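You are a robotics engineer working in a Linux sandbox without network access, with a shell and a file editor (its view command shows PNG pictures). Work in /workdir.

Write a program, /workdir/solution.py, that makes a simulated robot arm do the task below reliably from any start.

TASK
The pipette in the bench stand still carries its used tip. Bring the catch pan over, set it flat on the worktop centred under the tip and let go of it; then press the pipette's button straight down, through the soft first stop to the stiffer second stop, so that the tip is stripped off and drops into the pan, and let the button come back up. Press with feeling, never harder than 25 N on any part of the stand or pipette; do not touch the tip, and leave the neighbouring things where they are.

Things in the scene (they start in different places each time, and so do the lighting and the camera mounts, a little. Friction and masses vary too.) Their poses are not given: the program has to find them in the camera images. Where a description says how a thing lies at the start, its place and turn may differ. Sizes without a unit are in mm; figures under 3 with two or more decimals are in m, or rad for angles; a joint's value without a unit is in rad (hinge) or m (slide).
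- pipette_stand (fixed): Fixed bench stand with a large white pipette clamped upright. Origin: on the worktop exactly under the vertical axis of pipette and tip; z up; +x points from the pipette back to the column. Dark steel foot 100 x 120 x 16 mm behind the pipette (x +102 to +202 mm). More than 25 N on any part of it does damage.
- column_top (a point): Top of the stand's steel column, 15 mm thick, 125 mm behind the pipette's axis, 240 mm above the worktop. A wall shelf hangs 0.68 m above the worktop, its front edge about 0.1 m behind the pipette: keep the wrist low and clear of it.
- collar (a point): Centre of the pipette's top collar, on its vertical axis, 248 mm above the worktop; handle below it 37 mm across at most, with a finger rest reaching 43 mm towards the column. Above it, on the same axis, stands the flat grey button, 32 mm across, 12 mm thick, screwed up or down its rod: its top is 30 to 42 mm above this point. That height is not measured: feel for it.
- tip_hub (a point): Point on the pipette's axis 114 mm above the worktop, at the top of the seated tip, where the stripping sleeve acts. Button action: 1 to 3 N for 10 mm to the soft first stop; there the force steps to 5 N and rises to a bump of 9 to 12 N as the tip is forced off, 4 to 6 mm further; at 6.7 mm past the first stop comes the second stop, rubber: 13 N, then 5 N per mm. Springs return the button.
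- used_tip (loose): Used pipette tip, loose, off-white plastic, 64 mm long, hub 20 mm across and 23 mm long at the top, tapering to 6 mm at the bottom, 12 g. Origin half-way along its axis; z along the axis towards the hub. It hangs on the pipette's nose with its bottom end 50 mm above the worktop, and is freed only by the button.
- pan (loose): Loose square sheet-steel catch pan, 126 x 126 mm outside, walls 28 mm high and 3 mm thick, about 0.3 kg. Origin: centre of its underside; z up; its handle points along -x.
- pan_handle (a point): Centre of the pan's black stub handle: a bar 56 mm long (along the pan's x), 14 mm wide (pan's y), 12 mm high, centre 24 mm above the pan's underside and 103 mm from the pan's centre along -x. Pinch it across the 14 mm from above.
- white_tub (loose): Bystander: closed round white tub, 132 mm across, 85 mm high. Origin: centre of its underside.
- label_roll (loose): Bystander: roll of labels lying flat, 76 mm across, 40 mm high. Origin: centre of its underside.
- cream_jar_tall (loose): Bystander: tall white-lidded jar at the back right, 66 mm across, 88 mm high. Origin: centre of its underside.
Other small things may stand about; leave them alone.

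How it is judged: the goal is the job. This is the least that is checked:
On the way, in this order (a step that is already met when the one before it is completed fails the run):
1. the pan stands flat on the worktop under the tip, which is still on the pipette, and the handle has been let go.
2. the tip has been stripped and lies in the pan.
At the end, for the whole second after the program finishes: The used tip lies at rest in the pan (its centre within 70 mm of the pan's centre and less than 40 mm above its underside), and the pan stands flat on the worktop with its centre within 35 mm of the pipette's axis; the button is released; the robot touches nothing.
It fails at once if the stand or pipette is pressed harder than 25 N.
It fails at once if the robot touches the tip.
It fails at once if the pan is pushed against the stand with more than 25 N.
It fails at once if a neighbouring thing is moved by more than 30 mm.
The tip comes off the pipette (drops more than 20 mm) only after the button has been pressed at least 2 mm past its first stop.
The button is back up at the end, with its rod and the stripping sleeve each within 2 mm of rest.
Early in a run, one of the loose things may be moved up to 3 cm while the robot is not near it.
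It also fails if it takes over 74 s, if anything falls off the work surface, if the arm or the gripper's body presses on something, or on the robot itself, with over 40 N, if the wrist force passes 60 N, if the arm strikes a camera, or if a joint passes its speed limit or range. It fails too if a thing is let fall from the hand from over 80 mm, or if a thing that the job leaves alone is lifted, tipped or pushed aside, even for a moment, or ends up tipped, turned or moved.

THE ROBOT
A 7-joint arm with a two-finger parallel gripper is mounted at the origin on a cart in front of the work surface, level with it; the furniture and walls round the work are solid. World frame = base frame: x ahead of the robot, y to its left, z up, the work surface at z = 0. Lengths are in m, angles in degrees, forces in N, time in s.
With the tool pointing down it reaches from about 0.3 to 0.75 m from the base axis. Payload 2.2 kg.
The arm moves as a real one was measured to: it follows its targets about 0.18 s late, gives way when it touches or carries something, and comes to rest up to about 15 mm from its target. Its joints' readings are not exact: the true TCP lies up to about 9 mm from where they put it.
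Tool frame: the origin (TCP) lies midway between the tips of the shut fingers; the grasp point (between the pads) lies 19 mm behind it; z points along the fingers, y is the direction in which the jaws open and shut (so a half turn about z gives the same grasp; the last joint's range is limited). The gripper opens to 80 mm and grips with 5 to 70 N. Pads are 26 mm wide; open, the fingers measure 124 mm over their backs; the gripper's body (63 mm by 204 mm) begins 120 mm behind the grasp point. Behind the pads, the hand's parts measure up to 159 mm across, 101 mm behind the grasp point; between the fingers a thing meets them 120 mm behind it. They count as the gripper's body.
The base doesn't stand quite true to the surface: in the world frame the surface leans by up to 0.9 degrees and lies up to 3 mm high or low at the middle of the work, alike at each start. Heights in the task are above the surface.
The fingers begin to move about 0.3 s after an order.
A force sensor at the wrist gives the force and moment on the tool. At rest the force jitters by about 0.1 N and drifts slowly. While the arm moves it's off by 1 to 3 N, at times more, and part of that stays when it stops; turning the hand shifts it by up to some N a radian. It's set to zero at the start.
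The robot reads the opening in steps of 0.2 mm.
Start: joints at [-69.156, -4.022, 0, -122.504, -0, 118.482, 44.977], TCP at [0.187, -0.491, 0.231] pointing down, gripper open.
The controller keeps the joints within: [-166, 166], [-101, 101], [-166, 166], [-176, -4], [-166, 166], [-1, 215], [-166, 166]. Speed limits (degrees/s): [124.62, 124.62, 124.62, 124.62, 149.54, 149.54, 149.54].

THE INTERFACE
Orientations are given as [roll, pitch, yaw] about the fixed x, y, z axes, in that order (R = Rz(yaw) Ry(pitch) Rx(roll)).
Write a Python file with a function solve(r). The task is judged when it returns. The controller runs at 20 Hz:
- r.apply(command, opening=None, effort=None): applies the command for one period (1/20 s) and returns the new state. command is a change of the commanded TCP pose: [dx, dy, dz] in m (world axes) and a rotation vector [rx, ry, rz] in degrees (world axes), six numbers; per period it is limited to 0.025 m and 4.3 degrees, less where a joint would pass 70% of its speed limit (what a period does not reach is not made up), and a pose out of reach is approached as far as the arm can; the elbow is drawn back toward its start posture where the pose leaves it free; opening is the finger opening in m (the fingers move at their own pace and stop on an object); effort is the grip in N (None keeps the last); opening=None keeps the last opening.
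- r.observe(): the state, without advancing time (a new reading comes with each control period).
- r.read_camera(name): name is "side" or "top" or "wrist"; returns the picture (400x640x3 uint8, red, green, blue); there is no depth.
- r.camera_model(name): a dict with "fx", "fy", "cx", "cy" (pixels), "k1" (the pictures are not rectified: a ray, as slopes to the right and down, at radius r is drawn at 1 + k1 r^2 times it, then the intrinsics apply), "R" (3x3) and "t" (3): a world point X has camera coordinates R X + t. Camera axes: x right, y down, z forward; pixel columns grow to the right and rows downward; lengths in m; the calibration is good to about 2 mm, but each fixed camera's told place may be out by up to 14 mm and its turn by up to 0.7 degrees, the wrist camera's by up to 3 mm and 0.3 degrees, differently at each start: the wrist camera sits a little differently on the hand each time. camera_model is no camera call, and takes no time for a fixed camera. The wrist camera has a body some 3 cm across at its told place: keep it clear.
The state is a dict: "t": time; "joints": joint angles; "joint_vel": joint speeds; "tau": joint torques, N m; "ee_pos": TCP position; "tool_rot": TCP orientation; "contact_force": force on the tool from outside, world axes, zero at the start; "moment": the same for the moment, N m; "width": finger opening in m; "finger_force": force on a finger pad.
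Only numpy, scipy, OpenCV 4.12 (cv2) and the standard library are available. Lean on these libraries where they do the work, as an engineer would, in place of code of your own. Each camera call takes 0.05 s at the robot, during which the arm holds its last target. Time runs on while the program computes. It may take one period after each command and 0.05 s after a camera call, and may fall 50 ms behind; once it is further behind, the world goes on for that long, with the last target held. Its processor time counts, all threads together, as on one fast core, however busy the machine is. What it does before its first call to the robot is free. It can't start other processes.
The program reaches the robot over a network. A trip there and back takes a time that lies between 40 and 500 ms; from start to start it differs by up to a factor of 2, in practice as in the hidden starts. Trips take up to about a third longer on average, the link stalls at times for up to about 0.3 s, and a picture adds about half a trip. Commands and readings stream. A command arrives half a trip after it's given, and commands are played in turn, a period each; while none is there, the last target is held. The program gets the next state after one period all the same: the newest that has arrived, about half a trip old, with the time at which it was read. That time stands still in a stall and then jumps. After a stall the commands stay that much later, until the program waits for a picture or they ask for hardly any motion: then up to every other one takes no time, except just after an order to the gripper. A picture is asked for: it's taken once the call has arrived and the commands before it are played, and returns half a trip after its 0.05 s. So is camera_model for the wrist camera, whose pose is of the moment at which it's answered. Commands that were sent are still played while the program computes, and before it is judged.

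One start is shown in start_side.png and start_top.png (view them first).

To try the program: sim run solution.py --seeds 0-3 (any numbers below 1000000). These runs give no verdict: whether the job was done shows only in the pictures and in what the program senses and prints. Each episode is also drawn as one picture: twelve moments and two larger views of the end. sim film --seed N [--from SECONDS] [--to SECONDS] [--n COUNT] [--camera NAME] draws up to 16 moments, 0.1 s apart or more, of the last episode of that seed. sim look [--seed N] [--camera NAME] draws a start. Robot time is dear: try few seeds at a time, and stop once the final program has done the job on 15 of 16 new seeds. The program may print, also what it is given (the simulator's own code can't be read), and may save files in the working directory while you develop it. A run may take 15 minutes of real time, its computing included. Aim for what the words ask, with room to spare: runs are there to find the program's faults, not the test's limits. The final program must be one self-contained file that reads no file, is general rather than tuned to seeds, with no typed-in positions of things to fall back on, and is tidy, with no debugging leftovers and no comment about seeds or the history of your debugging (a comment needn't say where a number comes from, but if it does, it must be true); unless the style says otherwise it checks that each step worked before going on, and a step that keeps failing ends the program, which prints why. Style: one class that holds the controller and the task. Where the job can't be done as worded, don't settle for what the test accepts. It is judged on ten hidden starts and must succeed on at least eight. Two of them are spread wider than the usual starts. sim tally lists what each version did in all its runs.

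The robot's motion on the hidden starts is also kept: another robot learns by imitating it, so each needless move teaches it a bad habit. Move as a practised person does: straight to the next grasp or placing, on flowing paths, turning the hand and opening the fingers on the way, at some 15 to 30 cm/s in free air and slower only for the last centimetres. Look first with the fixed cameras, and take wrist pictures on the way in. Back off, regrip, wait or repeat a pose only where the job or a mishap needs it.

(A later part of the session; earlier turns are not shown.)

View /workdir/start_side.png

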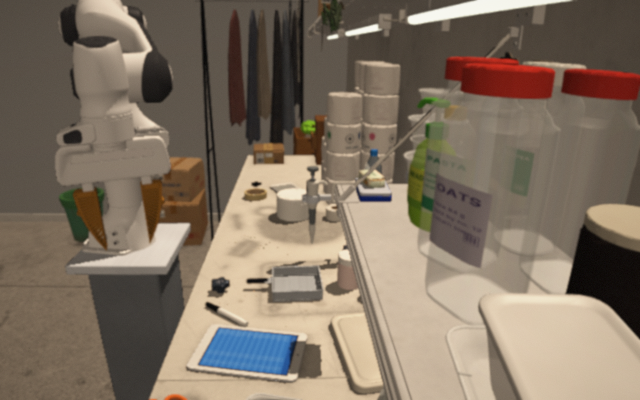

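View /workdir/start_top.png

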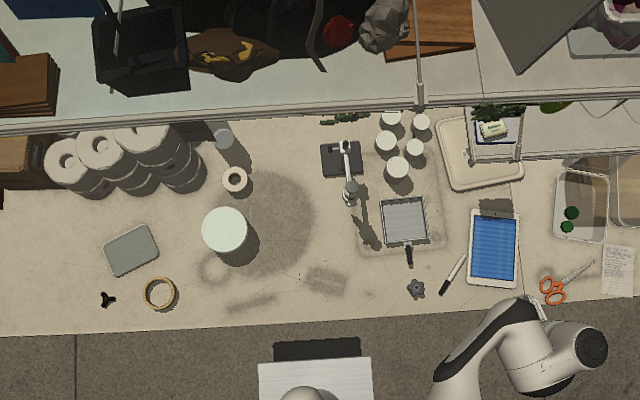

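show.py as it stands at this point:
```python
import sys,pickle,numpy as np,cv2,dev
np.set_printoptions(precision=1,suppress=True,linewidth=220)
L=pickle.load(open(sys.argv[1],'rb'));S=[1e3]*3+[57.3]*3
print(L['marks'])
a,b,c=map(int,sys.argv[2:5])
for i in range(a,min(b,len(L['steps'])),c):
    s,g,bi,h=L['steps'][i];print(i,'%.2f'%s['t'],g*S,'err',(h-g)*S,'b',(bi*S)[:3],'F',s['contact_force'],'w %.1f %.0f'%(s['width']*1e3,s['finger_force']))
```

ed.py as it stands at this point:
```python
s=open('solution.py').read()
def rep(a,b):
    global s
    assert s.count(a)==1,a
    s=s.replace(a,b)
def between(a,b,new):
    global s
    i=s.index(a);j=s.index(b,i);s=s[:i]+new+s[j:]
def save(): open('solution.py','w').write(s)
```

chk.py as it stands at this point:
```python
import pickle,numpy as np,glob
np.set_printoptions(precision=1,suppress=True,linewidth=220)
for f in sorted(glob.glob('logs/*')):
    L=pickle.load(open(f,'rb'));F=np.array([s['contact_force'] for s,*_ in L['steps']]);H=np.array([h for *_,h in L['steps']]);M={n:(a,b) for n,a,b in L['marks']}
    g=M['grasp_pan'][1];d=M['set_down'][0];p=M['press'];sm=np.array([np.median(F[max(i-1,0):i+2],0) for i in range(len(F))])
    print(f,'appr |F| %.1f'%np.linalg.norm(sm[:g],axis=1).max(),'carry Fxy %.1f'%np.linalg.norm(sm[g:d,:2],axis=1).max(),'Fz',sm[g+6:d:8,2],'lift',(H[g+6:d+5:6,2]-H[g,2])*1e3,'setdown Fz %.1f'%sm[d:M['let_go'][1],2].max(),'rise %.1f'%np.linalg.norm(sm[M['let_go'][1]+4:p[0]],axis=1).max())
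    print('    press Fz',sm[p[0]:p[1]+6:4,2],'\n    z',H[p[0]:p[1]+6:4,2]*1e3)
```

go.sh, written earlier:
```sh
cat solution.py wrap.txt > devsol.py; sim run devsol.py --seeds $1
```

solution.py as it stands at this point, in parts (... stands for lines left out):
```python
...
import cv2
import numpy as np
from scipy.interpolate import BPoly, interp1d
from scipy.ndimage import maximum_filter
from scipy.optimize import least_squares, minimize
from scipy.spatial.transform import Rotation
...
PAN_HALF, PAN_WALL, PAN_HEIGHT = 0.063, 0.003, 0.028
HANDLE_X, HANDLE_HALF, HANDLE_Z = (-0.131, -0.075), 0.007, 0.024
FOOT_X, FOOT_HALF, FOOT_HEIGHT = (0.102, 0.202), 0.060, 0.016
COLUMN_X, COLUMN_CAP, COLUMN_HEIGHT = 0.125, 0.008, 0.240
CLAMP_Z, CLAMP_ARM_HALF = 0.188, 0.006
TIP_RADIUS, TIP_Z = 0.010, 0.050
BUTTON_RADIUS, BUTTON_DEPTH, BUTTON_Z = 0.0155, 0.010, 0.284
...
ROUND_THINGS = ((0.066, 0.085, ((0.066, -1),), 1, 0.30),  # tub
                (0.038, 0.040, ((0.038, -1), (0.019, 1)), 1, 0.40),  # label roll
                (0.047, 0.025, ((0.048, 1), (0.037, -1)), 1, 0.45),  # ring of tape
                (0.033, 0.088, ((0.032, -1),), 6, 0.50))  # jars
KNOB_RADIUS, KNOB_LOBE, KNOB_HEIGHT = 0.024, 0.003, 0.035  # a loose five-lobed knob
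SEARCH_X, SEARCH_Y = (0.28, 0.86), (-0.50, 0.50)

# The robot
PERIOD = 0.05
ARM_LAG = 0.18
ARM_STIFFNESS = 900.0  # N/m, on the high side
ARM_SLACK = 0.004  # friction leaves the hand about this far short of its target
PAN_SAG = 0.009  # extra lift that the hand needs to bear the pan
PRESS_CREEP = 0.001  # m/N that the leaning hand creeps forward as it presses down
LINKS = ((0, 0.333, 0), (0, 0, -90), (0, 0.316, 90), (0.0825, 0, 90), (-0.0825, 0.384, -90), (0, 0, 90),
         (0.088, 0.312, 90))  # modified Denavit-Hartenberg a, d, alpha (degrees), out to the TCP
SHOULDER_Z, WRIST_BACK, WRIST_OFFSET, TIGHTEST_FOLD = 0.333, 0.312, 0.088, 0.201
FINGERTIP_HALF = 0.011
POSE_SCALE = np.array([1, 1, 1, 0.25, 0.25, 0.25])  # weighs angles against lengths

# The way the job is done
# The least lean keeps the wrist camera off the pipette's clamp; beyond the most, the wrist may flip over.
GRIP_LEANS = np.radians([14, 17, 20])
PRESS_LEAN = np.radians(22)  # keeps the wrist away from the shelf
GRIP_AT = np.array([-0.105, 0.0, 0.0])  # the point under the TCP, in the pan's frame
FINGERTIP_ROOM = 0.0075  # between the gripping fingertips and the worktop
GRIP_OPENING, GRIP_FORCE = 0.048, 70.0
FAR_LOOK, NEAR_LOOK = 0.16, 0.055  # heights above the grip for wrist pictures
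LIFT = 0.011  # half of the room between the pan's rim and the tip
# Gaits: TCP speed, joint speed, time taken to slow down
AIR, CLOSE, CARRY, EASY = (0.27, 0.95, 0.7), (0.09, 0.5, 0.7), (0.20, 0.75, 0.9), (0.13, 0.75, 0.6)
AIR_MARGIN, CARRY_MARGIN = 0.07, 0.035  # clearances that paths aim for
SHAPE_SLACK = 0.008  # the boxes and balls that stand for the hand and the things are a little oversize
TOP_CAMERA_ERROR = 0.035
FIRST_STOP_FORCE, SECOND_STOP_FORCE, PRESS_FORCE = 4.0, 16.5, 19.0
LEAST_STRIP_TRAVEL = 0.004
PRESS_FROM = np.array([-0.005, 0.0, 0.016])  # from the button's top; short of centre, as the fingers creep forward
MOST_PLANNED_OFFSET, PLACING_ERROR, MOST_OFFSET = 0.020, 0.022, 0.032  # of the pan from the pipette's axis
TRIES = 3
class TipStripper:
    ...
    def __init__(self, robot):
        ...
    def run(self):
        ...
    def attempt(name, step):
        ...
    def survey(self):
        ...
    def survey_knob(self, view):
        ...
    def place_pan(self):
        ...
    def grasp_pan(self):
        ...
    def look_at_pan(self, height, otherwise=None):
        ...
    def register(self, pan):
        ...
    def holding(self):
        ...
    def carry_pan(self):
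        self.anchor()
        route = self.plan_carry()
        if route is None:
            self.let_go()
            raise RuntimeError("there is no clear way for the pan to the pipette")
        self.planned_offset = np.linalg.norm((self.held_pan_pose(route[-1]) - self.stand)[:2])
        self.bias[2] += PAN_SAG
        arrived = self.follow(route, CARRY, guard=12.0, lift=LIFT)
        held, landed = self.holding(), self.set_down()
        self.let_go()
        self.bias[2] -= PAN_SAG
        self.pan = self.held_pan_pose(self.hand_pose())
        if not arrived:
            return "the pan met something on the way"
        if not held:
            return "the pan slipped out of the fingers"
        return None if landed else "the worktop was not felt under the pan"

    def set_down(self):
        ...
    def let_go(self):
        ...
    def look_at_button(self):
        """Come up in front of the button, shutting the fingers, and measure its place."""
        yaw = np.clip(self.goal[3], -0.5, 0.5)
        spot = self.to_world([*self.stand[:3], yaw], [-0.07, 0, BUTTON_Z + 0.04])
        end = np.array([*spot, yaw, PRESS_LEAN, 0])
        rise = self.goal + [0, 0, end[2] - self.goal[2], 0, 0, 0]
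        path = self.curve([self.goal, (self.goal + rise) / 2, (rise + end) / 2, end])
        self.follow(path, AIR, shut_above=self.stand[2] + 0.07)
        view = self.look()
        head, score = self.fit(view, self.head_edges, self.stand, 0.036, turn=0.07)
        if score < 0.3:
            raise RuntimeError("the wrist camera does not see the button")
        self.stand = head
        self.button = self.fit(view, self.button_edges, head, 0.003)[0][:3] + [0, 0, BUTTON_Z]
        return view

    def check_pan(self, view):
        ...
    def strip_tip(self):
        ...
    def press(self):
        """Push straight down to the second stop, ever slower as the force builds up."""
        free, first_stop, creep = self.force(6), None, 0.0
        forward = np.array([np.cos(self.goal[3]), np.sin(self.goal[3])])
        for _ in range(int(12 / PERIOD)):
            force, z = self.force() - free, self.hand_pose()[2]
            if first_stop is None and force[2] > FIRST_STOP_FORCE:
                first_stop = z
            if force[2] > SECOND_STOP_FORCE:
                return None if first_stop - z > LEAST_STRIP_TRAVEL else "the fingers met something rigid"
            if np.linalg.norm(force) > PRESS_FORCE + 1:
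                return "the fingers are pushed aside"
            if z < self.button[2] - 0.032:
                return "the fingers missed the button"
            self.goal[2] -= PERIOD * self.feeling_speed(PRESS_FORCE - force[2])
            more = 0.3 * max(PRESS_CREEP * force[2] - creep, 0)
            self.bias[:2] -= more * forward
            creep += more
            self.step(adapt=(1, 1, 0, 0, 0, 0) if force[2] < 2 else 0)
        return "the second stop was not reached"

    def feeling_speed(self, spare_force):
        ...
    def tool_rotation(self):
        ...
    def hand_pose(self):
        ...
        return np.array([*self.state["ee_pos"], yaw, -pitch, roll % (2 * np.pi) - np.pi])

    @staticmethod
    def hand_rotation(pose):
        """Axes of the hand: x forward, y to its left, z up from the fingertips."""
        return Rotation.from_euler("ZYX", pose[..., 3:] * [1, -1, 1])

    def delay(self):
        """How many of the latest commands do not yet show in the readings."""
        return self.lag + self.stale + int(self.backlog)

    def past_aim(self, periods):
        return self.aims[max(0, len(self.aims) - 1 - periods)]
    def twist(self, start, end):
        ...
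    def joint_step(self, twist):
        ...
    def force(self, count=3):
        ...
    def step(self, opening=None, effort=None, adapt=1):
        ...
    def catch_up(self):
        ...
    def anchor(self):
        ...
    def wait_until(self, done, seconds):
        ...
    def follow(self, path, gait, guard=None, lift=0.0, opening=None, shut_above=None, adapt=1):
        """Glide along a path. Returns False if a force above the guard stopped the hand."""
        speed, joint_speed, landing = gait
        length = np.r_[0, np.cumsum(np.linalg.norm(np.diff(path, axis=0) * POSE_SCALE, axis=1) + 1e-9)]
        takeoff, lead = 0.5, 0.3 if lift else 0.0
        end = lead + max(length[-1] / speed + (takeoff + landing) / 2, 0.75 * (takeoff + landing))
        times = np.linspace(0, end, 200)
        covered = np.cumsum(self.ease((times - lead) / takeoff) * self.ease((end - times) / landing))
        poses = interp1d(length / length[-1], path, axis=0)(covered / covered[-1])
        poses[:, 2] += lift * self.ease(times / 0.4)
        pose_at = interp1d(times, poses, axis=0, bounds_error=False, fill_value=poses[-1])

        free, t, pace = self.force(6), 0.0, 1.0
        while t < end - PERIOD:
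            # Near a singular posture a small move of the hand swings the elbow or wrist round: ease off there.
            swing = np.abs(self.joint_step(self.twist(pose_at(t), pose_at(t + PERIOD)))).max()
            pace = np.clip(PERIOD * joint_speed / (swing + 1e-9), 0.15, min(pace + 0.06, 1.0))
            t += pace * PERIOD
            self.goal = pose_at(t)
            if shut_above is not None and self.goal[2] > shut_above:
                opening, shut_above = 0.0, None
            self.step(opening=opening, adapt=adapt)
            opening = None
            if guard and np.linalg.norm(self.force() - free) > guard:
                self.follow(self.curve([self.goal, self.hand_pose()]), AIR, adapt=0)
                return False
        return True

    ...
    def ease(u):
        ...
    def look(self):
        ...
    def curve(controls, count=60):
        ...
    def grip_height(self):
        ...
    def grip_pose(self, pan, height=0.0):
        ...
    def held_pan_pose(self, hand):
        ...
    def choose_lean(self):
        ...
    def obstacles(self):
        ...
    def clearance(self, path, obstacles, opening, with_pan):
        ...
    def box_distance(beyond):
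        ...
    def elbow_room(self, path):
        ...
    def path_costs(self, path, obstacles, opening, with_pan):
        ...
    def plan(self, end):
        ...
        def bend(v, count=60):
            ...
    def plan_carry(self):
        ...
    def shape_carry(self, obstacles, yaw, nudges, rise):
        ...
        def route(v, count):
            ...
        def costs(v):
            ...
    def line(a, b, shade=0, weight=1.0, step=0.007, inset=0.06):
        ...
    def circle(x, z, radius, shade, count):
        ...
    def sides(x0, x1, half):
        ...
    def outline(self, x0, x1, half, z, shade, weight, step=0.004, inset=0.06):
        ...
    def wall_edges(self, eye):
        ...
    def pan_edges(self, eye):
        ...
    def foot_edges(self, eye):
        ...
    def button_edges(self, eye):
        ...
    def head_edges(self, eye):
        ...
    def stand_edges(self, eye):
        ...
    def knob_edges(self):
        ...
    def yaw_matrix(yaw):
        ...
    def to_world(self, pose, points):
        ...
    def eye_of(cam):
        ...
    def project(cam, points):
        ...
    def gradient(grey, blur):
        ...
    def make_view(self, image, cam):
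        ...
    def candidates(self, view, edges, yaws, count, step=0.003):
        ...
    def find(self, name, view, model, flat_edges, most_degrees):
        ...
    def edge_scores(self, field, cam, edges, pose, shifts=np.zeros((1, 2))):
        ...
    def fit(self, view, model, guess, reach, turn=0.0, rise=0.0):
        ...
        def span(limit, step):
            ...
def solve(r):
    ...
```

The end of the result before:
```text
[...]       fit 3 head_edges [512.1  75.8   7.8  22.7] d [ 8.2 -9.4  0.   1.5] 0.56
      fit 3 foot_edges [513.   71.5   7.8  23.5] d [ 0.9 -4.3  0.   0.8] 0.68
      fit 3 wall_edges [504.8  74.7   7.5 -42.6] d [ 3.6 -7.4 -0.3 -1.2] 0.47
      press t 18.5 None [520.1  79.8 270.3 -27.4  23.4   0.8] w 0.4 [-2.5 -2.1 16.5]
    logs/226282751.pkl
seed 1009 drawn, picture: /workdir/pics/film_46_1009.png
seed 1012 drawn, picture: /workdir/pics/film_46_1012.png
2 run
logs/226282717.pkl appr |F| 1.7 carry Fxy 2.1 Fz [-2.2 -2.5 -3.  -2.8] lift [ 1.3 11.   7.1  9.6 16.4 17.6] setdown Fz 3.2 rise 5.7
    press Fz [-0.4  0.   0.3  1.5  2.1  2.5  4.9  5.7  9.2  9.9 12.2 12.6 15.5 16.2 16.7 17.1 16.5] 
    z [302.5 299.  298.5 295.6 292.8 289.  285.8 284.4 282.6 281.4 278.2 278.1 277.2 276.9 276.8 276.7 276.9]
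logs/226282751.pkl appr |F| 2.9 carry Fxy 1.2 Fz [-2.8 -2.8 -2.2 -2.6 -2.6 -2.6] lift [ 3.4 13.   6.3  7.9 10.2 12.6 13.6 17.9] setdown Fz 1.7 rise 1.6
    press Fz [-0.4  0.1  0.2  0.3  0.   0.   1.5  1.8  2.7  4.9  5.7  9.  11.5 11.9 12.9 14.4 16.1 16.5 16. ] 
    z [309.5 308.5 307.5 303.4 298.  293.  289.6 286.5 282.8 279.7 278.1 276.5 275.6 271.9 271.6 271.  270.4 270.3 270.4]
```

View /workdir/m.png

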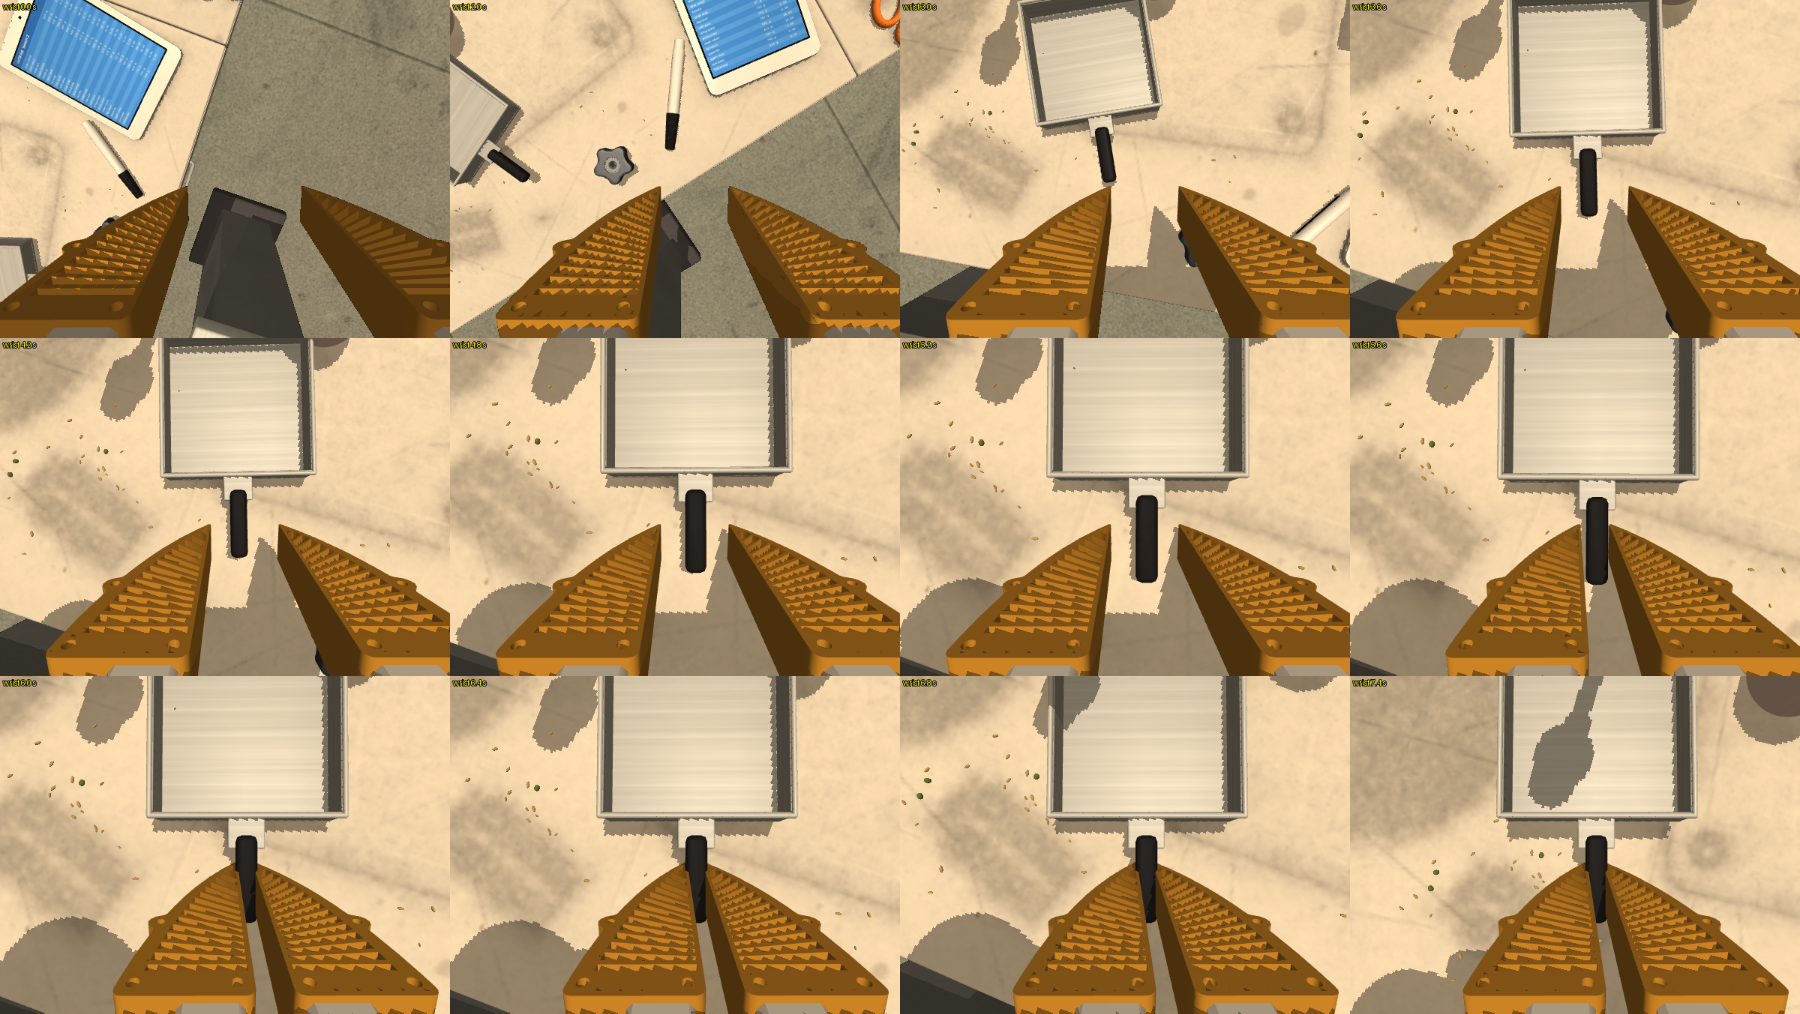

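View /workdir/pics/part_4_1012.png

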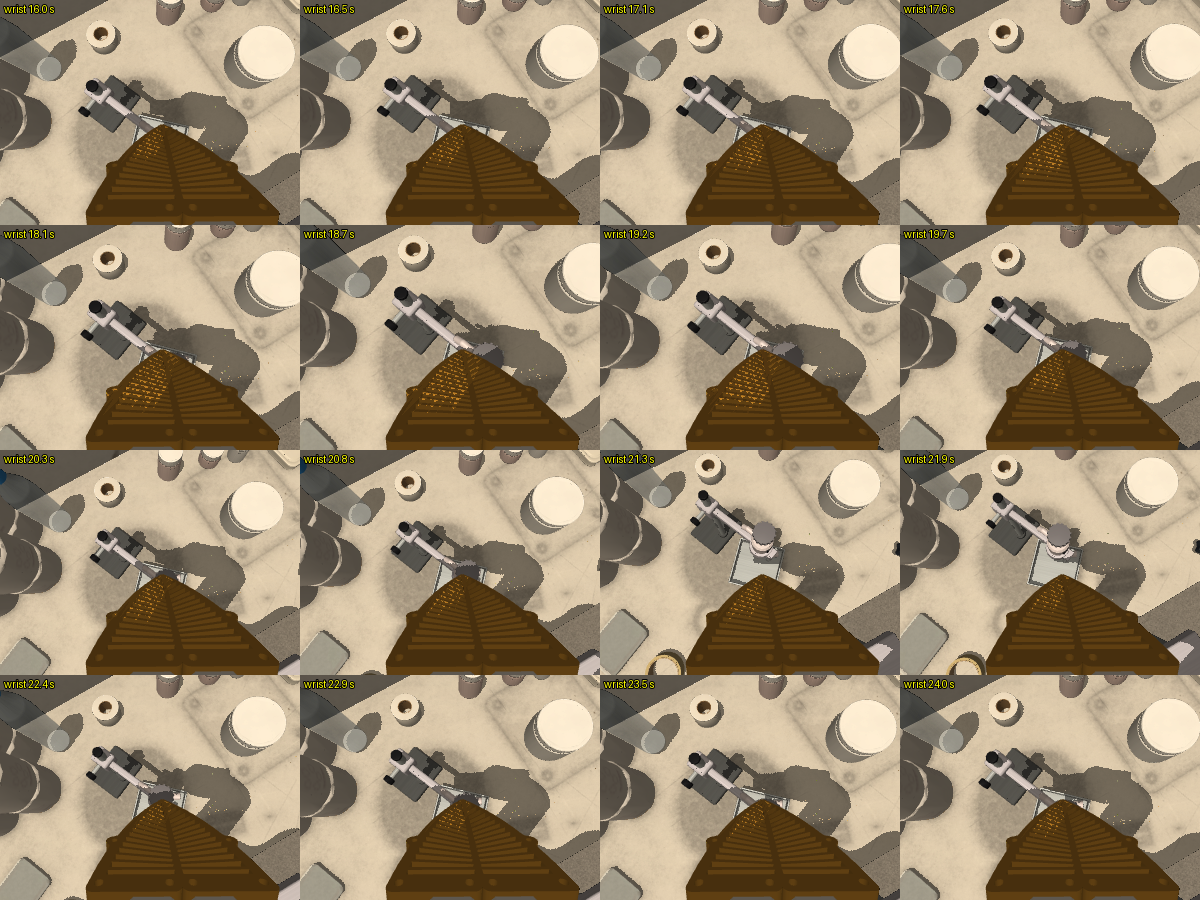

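```bash
cd /workdir && sim tally | tail -1; cat > pr.py <<'E'
import pickle,numpy as np,glob,sys
from solution import *
np.set_printoptions(precision=1,suppress=True,linewidth=220)
rows=[]
for f in sorted(glob.glob(sys.argv[1]+'/*')):
    L=pickle.load(open(f,'rb'));M={n:(a,b) for n,a,b in L['marks']}
    if 'press' not in M or M['press'][1]-M['press'][0]<20:continue
    a,b=M['press'];H=np.array([h for *_,h in L['steps']]);F=np.array([s['contact_force'] for s,*_ in L['steps']]);G=np.array([g for _,g,*_ in L['steps']])
    yaw=G[a,3];Rz=TipStripper.yaw_matrix(yaw);br=np.arctan2(G[a,1],G[a,0]);F=F-np.median(F[a-6:a],0)
    c=a+np.argmax(F[a:b,2]>1.2);e=b+3;bt=[p for _,n,_,p,*_ in L['fits'] if n=='button_edges'][-1]
    J=L['steps'][b][0]['joints']
    rows.append((np.degrees(yaw-br),f[-13:],'touch err',((H[c,:3]-G[c,:3])@Rz)[:2]*1e3,'drift',((H[e,:3]-H[c,:3])@Rz)[:2]*1e3,'F',F[b]@Rz,'q3 %.0f'%J[2],'rot',np.degrees(H[e,3:]-H[c,3:]),'x %.2f'%G[a,0]))
for r in sorted(rows,key=lambda r:r[0]):print('%.0f'%r[0],*r[1:])
E
cp logs/* old/; python3 pr.py old; python3 show.py logs/226282717.pkl 78 135 3;  python3 -c "
import pickle,numpy as np
np.set_printoptions(precision=3,suppress=True)
for f in ('logs/226282717.pkl',):
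  L=pickle.load(open(f,'rb'));print(f)
  for i,n,g,p,sc,_ in L['fits']:
    if n=='<lambda>' and i:print(i,g,p,round(sc,2))
"
```

```text
version 11, solution.py as it stands: 16 runs, on seeds 1000-1015; peak wrist force 18 N, highest fall 34 mm, largest shift of a thing to be left alone 3 mm
[('follow', 0, 53), ('look', 53, 56), ('follow', 56, 80), ('grasp_pan', 0, 93), ('follow', 93, 129), ('set_down', 129, 150), ('let_go', 150, 161), ('follow', 161, 197), ('look', 197, 200), ('follow', 200, 225), ('press', 225, 284), ('follow', 284, 315)]
78 5.01 [ 400.5 -189.4   10.2   21.    14.     0. ] err [-3.9 -3.1  6.3 -0.2  0.   0.3] b [ 7.1 -5.5  2. ] F [-0.1  0.8 -0.2] w 48.1 0
81 5.32 [ 400.5 -189.4   10.2   21.    14.     0. ] err [-0.5 -1.6  0.2  0.1 -0.1  0.2] b [ 7.4 -5.2  2. ] F [0.1 0.8 0.1] w 48.1 0
84 5.47 [ 400.5 -189.4   10.2   21.    14.     0. ] err [ 0.3 -1.4  0.5  0.2 -0.   0.1] b [ 7.4 -5.2  2. ] F [-0.1  0.7 -0.1] w 46.9 0
87 5.62 [ 400.5 -189.4   10.2   21.    14.     0. ] err [ 0.7 -1.2  0.6  0.2 -0.   0.1] b [ 7.4 -5.2  2. ] F [ 0.   0.8 -0.3] w 33.8 0
90 5.77 [ 400.5 -189.4   10.2   21.    14.     0. ] err [ 1.  -0.8  0.6  0.3 -0.   0.1] b [ 7.4 -5.2  2. ] F [ 0.2  0.8 -0.1] w 19.1 0
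93 6.01 [ 401.7 -190.2   11.3   21.3   14.     0. ] err [ 0.1  0.1 -0.4  0.  -0.  -0. ] b [ 6.1 -4.3  9.4] F [-0.3  0.8 -0.2] w 11.0 70
96 6.16 [ 401.7 -190.2   16.4   21.3   14.     0. ] err [ 0.3  0.1 -5.4  0.   0.  -0. ] b [ 6.1 -4.4  7.9] F [-0.3  0.8 -1.1] w 11.0 70
99 6.31 [ 401.7 -190.2   21.4   21.4   14.     0. ] err [ 1.5 -0.7 -9.2  0.5 -0.  -0.3] b [ 5.8 -4.3  7.9] F [-0.3  0.4 -2.2] w 11.0 70
102 6.46 [ 399.2 -186.3   21.9   21.9   14.     0. ] err [ 5.7 -5.1 -4.9  0.6 -0.1 -0.5] b [ 5.2 -4.   7.9] F [ 0.1  0.8 -2.7] w 11.0 70
105 6.61 [ 391.2 -172.3   21.9   23.5   14.     0. ] err [ 15.6 -18.3  -0.1  -0.9   0.1  -0.5] b [ 4.2 -3.9  7.6] F [ 0.2  0.8 -2.4] w 11.0 70
108 6.76 [ 381.9 -147.2   21.9   25.3   14.     0. ] err [ 21.1 -39.6  -0.3  -2.6   0.   -0.2] b [ 3.5 -4.   7.6] F [ 0.4 -0.6 -2.8] w 11.0 70
111 6.91 [ 389.5 -122.5   21.9   23.8   14.     0. ] err [  3.7 -48.2  -3.9  -0.1  -0.5   0.6] b [ 3.3 -4.1  8.4] F [-0.6 -0.3 -3.1] w 11.0 70
114 7.06 [ 405.5 -111.9   21.9   20.9   14.     0. ] err [-16.1 -30.4  -4.6   3.9  -0.6   1.1] b [ 2.4 -4.1  9.5] F [-1.8  1.1 -3. ] w 11.0 70
117 7.21 [ 422.  -102.9   21.9   18.3   14.     0. ] err [-22.  -17.9  -1.4   5.4  -0.4   0.7] b [ 1.2 -3.8  9.8] F [ 0.1  1.3 -2.4] w 11.0 70
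120 7.36 [435.5 -92.8  21.9  16.8  14.    0. ] err [-24.3 -15.9   1.9   4.3   0.    0.2] b [ 0.7 -4.   9.4] F [ 0.1  1.1 -2.6] w 11.0 70
123 7.51 [442.5 -85.   21.9  16.3  14.    0. ] err [-21.4 -14.2   5.4   2.3   0.2  -0.1] b [ 1.1 -4.7  8.3] F [-0.1  1.4 -2.8] w 11.0 70
126 7.66 [444.8 -81.5  21.9  16.3  14.    0. ] err [-14.8  -8.1   7.5   1.    0.3  -0.2] b [ 1.9 -5.7  6.8] F [ 0.5  1.7 -2.7] w 11.0 70
129 7.81 [445.1 -81.   20.6  16.3  14.    0. ] err [-10.   -2.    7.9   0.4   0.3  -0.1] b [ 2.7 -6.7  5.9] F [ 0.6  0.9 -3. ] w 11.0 70
132 7.96 [445.1 -81.   16.9  16.3  14.    0. ] err [-8.1 -0.   9.3  0.1  0.1  0. ] b [ 3.6 -6.9  5.9] F [ 0.3  1.1 -2.5] w 11.0 70
logs/226282717.pkl
2 [0.556 0.251 0.    0.   ] [0.556 0.251 0.    0.   ] 0.7
2 [0.673 0.184 0.    0.   ] [0.673 0.184 0.    0.   ] 0.78
2 [0.354 0.413 0.    0.   ] [0.354 0.413 0.    0.   ] 0.75
2 [ 0.613 -0.211  0.     0.   ] [ 0.613 -0.211  0.     0.   ] 0.74
2 [ 0.753 -0.255  0.     0.   ] [ 0.753 -0.255  0.     0.   ] 0.6
2 [0.786 0.216 0.    0.   ] [0.786 0.216 0.    0.   ] 0.52
2 [ 0.331 -0.311  0.     0.187] [ 0.333 -0.312  0.     0.187] 0.41
Traceback (most recent call last):
  File "/workdir/pr.py", line 10, in <module>
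    c=a+np.argmax(F[a:b,2]>1.2);e=b+3;bt=[p for _,n,_,p,*_ in L['fits'] if n=='button_edges'][-1]
                                         ~~~~~~~~~~~~~~~~~~~~~~~~~~~~~~~~~~~~~~~~~~~~~~~~~~~~^^^^
IndexError: list index out of range
```

```bash
cd /workdir && sed -i "s/;bt=\[p for.*$//" pr.py && python3 pr.py old; cat > lf.py <<'E'
import pickle,numpy as np,glob,sys
from solution import *
np.set_printoptions(precision=1,suppress=True,linewidth=220)
for f in sorted(glob.glob(sys.argv[1]+'/*')):
    L=pickle.load(open(f,'rb'));M={n:(a,b) for n,a,b in L['marks'][::-1]}
    if 'set_down' not in M:continue
    g=M['grasp_pan'][1];H=np.array([h for *_,h in L['steps']]);G=np.array([g for _,g,*_ in L['steps']]);Rz=TipStripper.yaw_matrix(H[g,3])
    D=((H[g:g+20:2,:3]-H[g-1,:3])@Rz)*1e3;print(f[-13:],'%3.0f'%np.degrees(H[g,3]-np.arctan2(H[g,1],H[g,0])),'x',D[2:,0],'y',D[2:,1])
E
python3 lf.py old
```

```text
-37 226282751.pkl touch err [0.5 1.4] drift [-0.6  5.8] F [-1.5 -3.2 16.7] q3 3 rot [1.  1.7 1.2] x 0.52
-29 223666764.pkl touch err [0.1 1.3] drift [1.8 4.7] F [-2.4 -3.  17.2] q3 2 rot [0.3 2.5 0.7] x 0.45
-26 223535350.pkl touch err [0.5 1.5] drift [2.6 4.6] F [-2.3 -2.5 16.9] q3 2 rot [0.6 2.9 0.8] x 0.48
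-25 223529371.pkl touch err [2.7 1.9] drift [0.4 4.4] F [-1.7 -1.7 16.8] q3 1 rot [1.5 2.6 1.2] x 0.60
-22 223531258.pkl touch err [1.8 3.8] drift [1.6 2.7] F [-3.2 -1.  16.9] q3 14 rot [-0.2  3.3  0.9] x 0.59
-22 224835589.pkl touch err [1.3 1.7] drift [1.9 3.8] F [-2.4 -1.9 16.9] q3 1 rot [0.5 2.7 0.8] x 0.52
-22 225419750.pkl touch err [0.9 3.1] drift [2.2 2.7] F [-3.1 -0.5 16.4] q3 3 rot [1.4 3.1 0.5] x 0.58
-20 223109516.pkl touch err [-0.2  2.6] drift [4.  3.2] F [-4.3 -1.5 17.3] q3 15 rot [-0.2  3.   0.8] x 0.60
-20 223664733.pkl touch err [0.7 0.2] drift [2.4 3.3] F [-4.2 -1.7 16.6] q3 3 rot [0.9 2.9 0.1] x 0.44
-19 223531541.pkl touch err [1.4 1.5] drift [3.2 3.8] F [-2.4 -1.8 16.9] q3 1 rot [0.5 3.2 0.8] x 0.51
-18 223694831.pkl touch err [0.5 0.8] drift [2.3 4.5] F [-3.2 -2.2 16.5] q3 0 rot [0.1 2.9 0.8] x 0.48
-10 225421381.pkl touch err [1.9 0.5] drift [1.7 1.9] F [-3.6  0.  17. ] q3 3 rot [1.1 3.4 0. ] x 0.59
-6 223663495.pkl touch err [3.4 0.4] drift [1.4 1.9] F [-3.2 -0.3 16.9] q3 -1 rot [0.2 3.4 0.5] x 0.59
-3 225047978.pkl touch err [0.7 0.4] drift [ 5.8 -1.9] F [-5.2  0.9 17.4] q3 -119 rot [-1.6  2.5  0.3] x 0.55
1 225420780.pkl touch err [ 1.9 -0.3] drift [2.5 1.1] F [-3.4  0.5 16.9] q3 -6 rot [0.1 3.4 0.1] x 0.51
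6 223694375.pkl touch err [ 2.9 -0.1] drift [2.2 0. ] F [-3.   1.4 16.7] q3 1 rot [-0.1  3.4 -0.4] x 0.56
7 223102586.pkl touch err [-4.1 -0.1] drift [11.3 -0.8] F [-5.2  0.7 17.2] q3 2 rot [-0.1  3.1 -0.2] x 0.55
8 223108686.pkl touch err [ 1.2 -0.3] drift [ 3.7 -0.7] F [-5.2  1.6 17.2] q3 2 rot [-0.1  2.8 -0.2] x 0.50
9 223664400.pkl touch err [ 1.7 -0.1] drift [ 3.  -1.3] F [-3.2  1.5 17.4] q3 0 rot [-0.2  3.3 -0.3] x 0.50
13 223103701.pkl touch err [ 2.  -0.7] drift [ 4.1 -1.8] F [-4.2  2.  17.2] q3 0 rot [-0.2  2.7 -0.8] x 0.56
22 226282717.pkl touch err [ 1.  -0.4] drift [ 2.3 -3.1] F [-2.1  3.9 16.6] q3 -1 rot [-0.4  2.3 -1.2] x 0.56
23 225680167.pkl touch err [ 1. -1.] drift [ 2.1 -2.3] F [-2.7  3.6 16.7] q3 -0 rot [-0.   2.7 -0.4] x 0.45
23 224832922.pkl touch err [ 1.5 -1.1] drift [ 1.7 -2.3] F [-3.2  3.1 16.6] q3 -0 rot [-0.   2.7 -0.4] x 0.45
38 225683768.pkl touch err [ 0.9 -1.9] drift [ 0.5 -4.4] F [-2.5  2.8 16.6] q3 -4 rot [-1.1  2.1 -0.6] x 0.48
223102586.pkl   6 x [  0.9   2.2   2.5   2.7   2.9  -0.8  -9.8 -21.1] y [-0.2 -0.4 -0.5 -0.4  1.2  5.3 13.3 25.6]
223103701.pkl  23 x [ 0.2  1.3  2.4  3.7  4.7  6.2  8.  10.1] y [-0.1 -1.2 -1.8 -1.3  0.2  5.  16.5 32.3]
223108686.pkl   5 x [  0.1   0.8   0.6   0.3  -0.   -4.8 -15.8 -29.8] y [ -0.2  -0.3  -0.5  -0.8  -2.3  -5.7 -12.7 -21.4]
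223109516.pkl -39 x [0.6 1.7 3.5 6.3 7.8 7.6 6.7 5.8] y [  2.6  -0.1  -3.6  -6.9 -10.7 -12.7 -12.3 -11.2]
223529371.pkl -37 x [ 0.1 -0.2  1.2  2.5  4.4  7.3 12.3 20.6] y [  2.8   5.6   8.7  10.    6.9  -1.8 -14.8 -29.8]
223531258.pkl -25 x [-0.1 -1.1 -2.6 -2.9 -2.4 -0.8  1.4  2.4] y [ -0.7  -1.   -0.8  -0.   -0.5  -3.6 -10.5 -22.7]
223531541.pkl -27 x [ 0.4  1.2  3.2  4.6  5.2  2.9 -1.5 -6.4] y [  2.1   4.4   6.    6.7   4.9  -2.5 -15.4 -31.3]
223535350.pkl -27 x [ 0.5  0.6  2.1  3.3  4.4  3.1 -0.4 -4.8] y [  2.4   5.    7.1   8.    6.1  -1.2 -13.6 -29. ]
223663495.pkl   6 x [  0.4   1.4   1.7   1.    1.   -0.2  -6.6 -15.6] y [-0.3 -0.5 -0.8 -0.5  1.4  5.8 13.7 23.4]
223664400.pkl   5 x [  0.1   0.9   0.7   0.3   0.2  -4.5 -15.6 -29.9] y [-0.1 -0.2 -0.4 -0.6 -1.5 -3.1 -5.1 -7.7]
223664733.pkl -10 x [ 1.6  4.3  7.   8.3  7.2  2.6 -3.  -7.6] y [ 1.5  4.7  6.7  7.2  7.4  5.5  0.3 -7.8]
223666764.pkl -25 x [  0.1   0.3   1.3   2.    1.8  -2.5 -13.  -28.7] y [0.2 1.1 2.3 3.1 4.4 6.3 7.8 9.9]
223694375.pkl   6 x [  0.5   1.6   2.2   1.5   1.   -1.5  -9.7 -19.7] y [-0.1 -0.3 -0.6 -0.7 -0.5  0.9  5.1 13.4]
223694831.pkl -14 x [  0.6   1.8   2.2   2.2   1.5  -2.  -11.5 -26.1] y [ 0.5  1.2  1.   0.9  3.6  9.2 16.4 24.3]
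224832922.pkl  61 x [  0.3   0.7   1.2   1.5  -0.7  -7.6 -20.3 -38.5] y [-0.5 -1.3 -1.4 -1.5 -2.  -2.6 -3.5 -4.7]
224835589.pkl -43 x [ -0.2  -0.3  -0.3  -0.6  -3.5 -11.3 -24.3 -40. ] y [ 1.3  3.   4.4  4.9  5.5  6.4  8.  10.1]
224837292.pkl   1 x [  0.3   1.3   2.9   4.9   5.9   5.8   5.8 -10.9] y [-0.1 -0.3 -0.6 -1.  -0.   0.1  0.1 11.4]
225047978.pkl   6 x [  1.    1.6   1.7   2.3   3.   -1.5 -12.4 -26.6] y [-0.9 -1.3 -1.3 -1.2 -0.7  0.6  0.6 -3.8]
225048000.pkl -11 x [  1.6   2.6   4.1   5.5   5.7   1.3  -7.6 -18.8] y [ -2.9  -7.3 -10.7 -10.   -7.6  -7.5  -9.8 -12.6]
225048435.pkl   3 x [  0.1  -0.6  -1.5  -1.6  -2.2  -6.7 -16.1 -28.9] y [ 0.1  0.4  1.   1.1  1.4  3.2  6.  10. ]
225419750.pkl   3 x [  1.4   2.6   2.8   3.    3.4   1.7  -4.4 -14.2] y [-0.3 -0.5 -0.8 -1.3 -1.3 -0.3  2.   5.8]
225420780.pkl -10 x [  1.4   5.    8.5   9.6   6.1  -1.8 -11.5 -21.5] y [0.7 2.7 6.7 9.7 9.5 6.6 2.7 0.8]
225421381.pkl   4 x [  0.3   0.9   0.2  -0.   -0.1  -2.1  -7.4 -16. ] y [ 0.  -0.1 -0.3 -0.5 -1.1 -2.  -2.8 -4. ]
225680167.pkl  61 x [ 0.3  0.7  1.2  1.7  2.   1.3 -0.3 -2.3] y [-0.5 -1.3 -1.4 -1.4 -1.4 -1.5 -1.8 -2.1]
225683768.pkl  60 x [ 0.4  1.   1.7  2.2  2.5  1.8 -0.4 -4.7] y [-0.8 -2.3 -3.1 -3.3 -3.3 -3.5 -4.3 -4.1]
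226282717.pkl  47 x [ 0.6  1.1  2.   3.2  4.6  3.9  1.  -0.8] y [-0.3 -1.1 -2.1 -2.5 -2.2 -0.1  7.1 21.4]
226282751.pkl -42 x [  0.1   0.    0.1   0.   -2.1  -7.8 -16.7 -27.7] y [  1.4   2.7   4.1   4.7   3.6  -0.3  -6.7 -14.9]
```

```bash
cd /workdir && cp solution.py v11.py && python3 - <<'E'
from ed import *
rep("""PRESS_CREEP = 0.001  # m/N that the leaning hand creeps forward as it presses down
""","""LIFT_CREEP = 0.004  # how far the hand creeps away from the base as it takes up the pan
PRESS_CREEP = 0.001  # m/N that it creeps the same way as it presses down
""")
rep("""        self.bias[2] += PAN_SAG
""","""        self.bias[:3] += [*-LIFT_CREEP * self.outward(), PAN_SAG]
""")
rep("""        yaw = np.clip(self.goal[3], -0.5, 0.5)
""","""        bearing = np.arctan2(self.stand[1], self.stand[0])
        yaw = np.clip(self.goal[3], bearing - PRESS_SKEW, bearing + PRESS_SKEW)
""")
rep("""PRESS_LEAN = np.radians(22)  # keeps the wrist away from the shelf
""","""PRESS_LEAN = np.radians(22)  # keeps the wrist away from the shelf
PRESS_SKEW = np.radians(15)  # the most that the pressing hand is turned out of the arm's plane
""")
rep("""        forward = np.array([np.cos(self.goal[3]), np.sin(self.goal[3])])
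""","")
rep("more * forward","more * self.outward()")
rep("""    def delay(self):""","""    def outward(self):
        return self.goal[:2] / np.linalg.norm(self.goal[:2])

    def delay(self):""")
save()
E
cat > c5.py <<'E'
exec(open('t3.py').read().split('log,pics')[0])
A=[]
for o in pickle.load(open('C.pkl','rb')):
    if len(o)==2:continue
    j=TipStripper(R(o[0]));c,j.pan,j.stand,j.things=o[-4:];j.goal=c[-1].copy();g=[]
    b=np.arctan2(j.stand[1],j.stand[0])
    for yaw in (np.clip(j.goal[3],-.5,.5),np.clip(j.goal[3],b-PRESS_SKEW,b+PRESS_SKEW)):
        end=np.array([*j.to_world([*j.stand[:3],yaw],[-.07,0,BUTTON_Z+.04]),yaw,PRESS_LEAN,0]);rise=j.goal+[0,0,end[2]-j.goal[2],0,0,0]
        g.append(j.clearance(j.curve([j.goal,(j.goal+rise)/2,(rise+end)/2,end]),j.obstacles(),.048,False).min())
    A.append(g)
print(np.percentile(A,[0,2,10,50],axis=0).T*1e3)
E
OPENBLAS_NUM_THREADS=1 python3 c5.py; ST=2 OPENBLAS_NUM_THREADS=1 python3 k3.py; rm logs/*; bash go.sh 1009,1012 | grep -v fit; python3 pr.py logs; python3 lf.py logs; sim tally | tail -3
```

```text
[[28.62476259 29.09686757 29.38165629 31.55195404]
 [28.62476259 29.09686757 29.38165629 31.55195404]]
154 0.035 there is no room for the hand at the pan's handle t 4.3 lean 14 [ 69.  33.  25. 143.  15. 146.  45.] [ -69.   -4.    0. -123.    0.  118.   45.] 0 0
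181 0.035 there is no room for the hand at the pan's handle t 3.9 lean 20 [ 69.  58.  31. 163.  25. 156.  45.] [ -69.   -4.    0. -123.    0.  118.   45.] 0 0
195 0.035 None t 19.6 lean 20 [ 69.  44.  34. 171. 110. 186. 139.] [ -24.    5.    7. -155. -110.  186.  138.] 4 2
237 0.035 there is no room for the hand at the pan's handle t 2.7 lean 14 [ 69.  30.  21. 152.  12. 147.  45.] [ -69.   -4.    0. -123.    0.  118.   45.] 0 0
t [16. 18. 20.] swivel 0.0 travel [ 816. 1046.]
seed 1009: ran (18.94 s, 0.67 s of it while the program computed)
  peaks (forces smoothed over 0.04 s; joint_speed as a share of its limit): {'wrist_N': 17.45, 'joint_speed': 0.4}
  printed:
    lag 5
      grasp_pan t 5.9 None [ 401.7 -190.2   10.9   21.3   14.     0. ] w 11.0 [ 0.2  0.7 -0.1]
      set_down t 8.8 True [445.1 -84.1  10.5  15.4  14.2  -0.3] w 11.0 [-0.7  0.7  1.5]
      let_go t 9.3 None [446.7 -81.7   8.8  15.8  14.4  -0.5] w 24.3 [-0.   0.8 -0.1]
      press t 15.7 None [560.  -55.6 277.1   9.4  24.4  -0.4] w 0.4 [-3.6  1.9 17.1]
    logs/226387081.pkl
seed 1012: ran (22.14 s, 0.64 s of it while the program computed)
  peaks (forces smoothed over 0.04 s; joint_speed as a share of its limit): {'wrist_N': 17.05, 'joint_speed': 0.52}
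  printed:
    lag 5
      grasp_pan t 7.7 None [459.5 327.6  22.6  -6.4  14.7  -0.4] w 11.0 [-0.3 -0.1  0.4]
      set_down t 11.2 True [418.9 155.7  22.7 -41.2  15.2  -0.4] w 11.0 [-0.6 -0.2  1.1]
      let_go t 11.7 None [422.  155.4  22.3 -41.4  15.4  -0.2] w 22.6 [-0.3  0.1  0.1]
      press t 18.9 None [517.1  81.5 270.2  -5.1  24.7   0.7] w 0.4 [-2.6 -0.  16.6]
    logs/226387628.pkl
seed 1009 drawn, picture: /workdir/pics/film_48_1009.png
seed 1012 drawn, picture: /workdir/pics/film_48_1012.png
2 run
-14 226387628.pkl touch err [1.7 0.9] drift [2.5 2.6] F [-3.4 -0.2 17.1] q3 -1 rot [-0.   3.2  0.9] x 0.51
15 226387081.pkl touch err [-0.2 -0.5] drift [ 4.6 -0.4] F [-3.4  2.  16.7] q3 1 rot [-0.1  2.9 -0.8] x 0.56
226387081.pkl  47 x [ 0.3  0.8  1.8  3.   4.2  2.8 -0.6 -2.6] y [-0.  -0.7 -1.6 -2.  -1.7  0.9  8.8 23.4]
226387628.pkl -42 x [ -0.3  -0.8  -1.3  -1.9  -4.   -9.5 -18.2 -30. ] y [  1.    2.    3.1   3.2   1.9  -2.   -8.1 -16.9]
version 11, solution.py: 16 runs, on seeds 1000-1015; peak wrist force 18 N, highest fall 34 mm, largest shift of a thing to be left alone 3 mm
version 12, devsol.py: 2 runs, on seeds 1009,1012; peak wrist force 17 N, highest fall 30 mm, largest shift of a thing to be left alone 2 mm
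The program as it stands hasn't run.
```

```bash
cd /workdir && python3 - <<'E'
from ed import *
rep("LIFT_CREEP = 0.004  # how far the hand creeps away from the base as it takes up the pan","LIFT_CREEP = 0.008  # pull needed to stop the hand creeping away from the base as it takes up the pan")
rep("""        takeoff, lead = 0.5, 0.3 if lift else 0.0
        end = lead + max(""","""        takeoff = 0.5
        end = max(""")
rep("self.ease((times - lead) / takeoff)","self.ease(times / takeoff)")
save()
E
rm logs/*; bash go.sh 1009,13 | grep -v fit; python3 pr.py logs; python3 lf.py logs; python3 chk.py | grep appr; sim tally | tail -2
```

```text
seed 1009: ran (18.64 s, 0.67 s of it while the program computed)
  peaks (forces smoothed over 0.04 s; joint_speed as a share of its limit): {'wrist_N': 17.43, 'joint_speed': 0.39}
  printed:
    lag 5
      grasp_pan t 5.9 None [ 401.7 -190.2   10.9   21.3   14.     0. ] w 11.0 [ 0.2  0.7 -0.1]
      set_down t 8.4 True [444.1 -85.   10.5  15.3  14.1  -0.3] w 11.0 [-0.9  0.6  1.3]
      let_go t 9.0 None [446.2 -82.    8.8  15.7  14.3  -0.4] w 24.3 [0.  0.9 0.1]
      press t 15.4 None [559.5 -55.5 277.1   9.4  24.3  -0.4] w 0.4 [-3.7  1.7 16.9]
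    logs/226427575.pkl
seed 13: ran (22.25 s, 0.82 s of it while the program computed)
  peaks (forces smoothed over 0.04 s; joint_speed as a share of its limit): {'wrist_N': 17.55, 'joint_speed': 0.7}
  printed:
    lag 4
      grasp_pan t 8.2 None [471.2 100.3  11.2  15.4  13.9  -0.3] w 11.0 [ 0.4 -0.7 -0. ]
      set_down t 11.0 True [381.9 -27.7  10.1 -10.6  15.2  -0.9] w 11.0 [-0.6 -0.2  1.5]
      let_go t 11.5 None [386.1 -30.1   8.9 -10.5  15.9  -1. ] w 22.8 [ 0.3 -0.2  0. ]
      press t 19.1 None [497.  -52.  279.2  -9.4  24.6   0.8] w 0.4 [-3.1  0.2 16.7]
    logs/226434256.pkl
seed 13 drawn, picture: /workdir/pics/film_50_13.png
seed 1009 drawn, picture: /workdir/pics/film_50_1009.png
2 run
-3 226434256.pkl touch err [1.1 0.1] drift [3.8 1.5] F [-3.9  0.2 16.6] q3 -2 rot [-0.   3.4  0.5] x 0.49
15 226427575.pkl touch err [-0.5 -0.3] drift [ 4.5 -0.4] F [-4.   1.5 16.7] q3 1 rot [-0.1  2.8 -0.7] x 0.56
226427575.pkl  47 x [ 0.3  0.8  0.7 -0.1 -0.9  1.2  9.4 21.4] y [-0.  -0.3  2.1  9.8 23.2 42.  58.9 68.6]
226434256.pkl   3 x [  0.7  -0.2  -4.5 -13.2 -27.1 -43.7 -59.8 -73.9] y [ -0.1  -0.1   1.6   4.4   4.8   1.5  -5.8 -17.4]
logs/226427575.pkl appr |F| 1.7 carry Fxy 2.5 Fz [-2.4 -3.4 -2.7] lift [ 1.5  6.9 10.4 17.2 17.3] setdown Fz 3.0 rise 5.4
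logs/226434256.pkl appr |F| 2.2 carry Fxy 1.7 Fz [-2.3 -2.4 -2.2 -2. ] lift [ 3.1  9.6  9.5 11.6 12.5 13. ] setdown Fz 3.5 rise 1.7
version 13, devsol.py: 2 runs, on seeds 13,1009; peak wrist force 18 N, highest fall 32 mm, largest shift of a thing to be left alone 0 mm
The program as it stands hasn't run.
```

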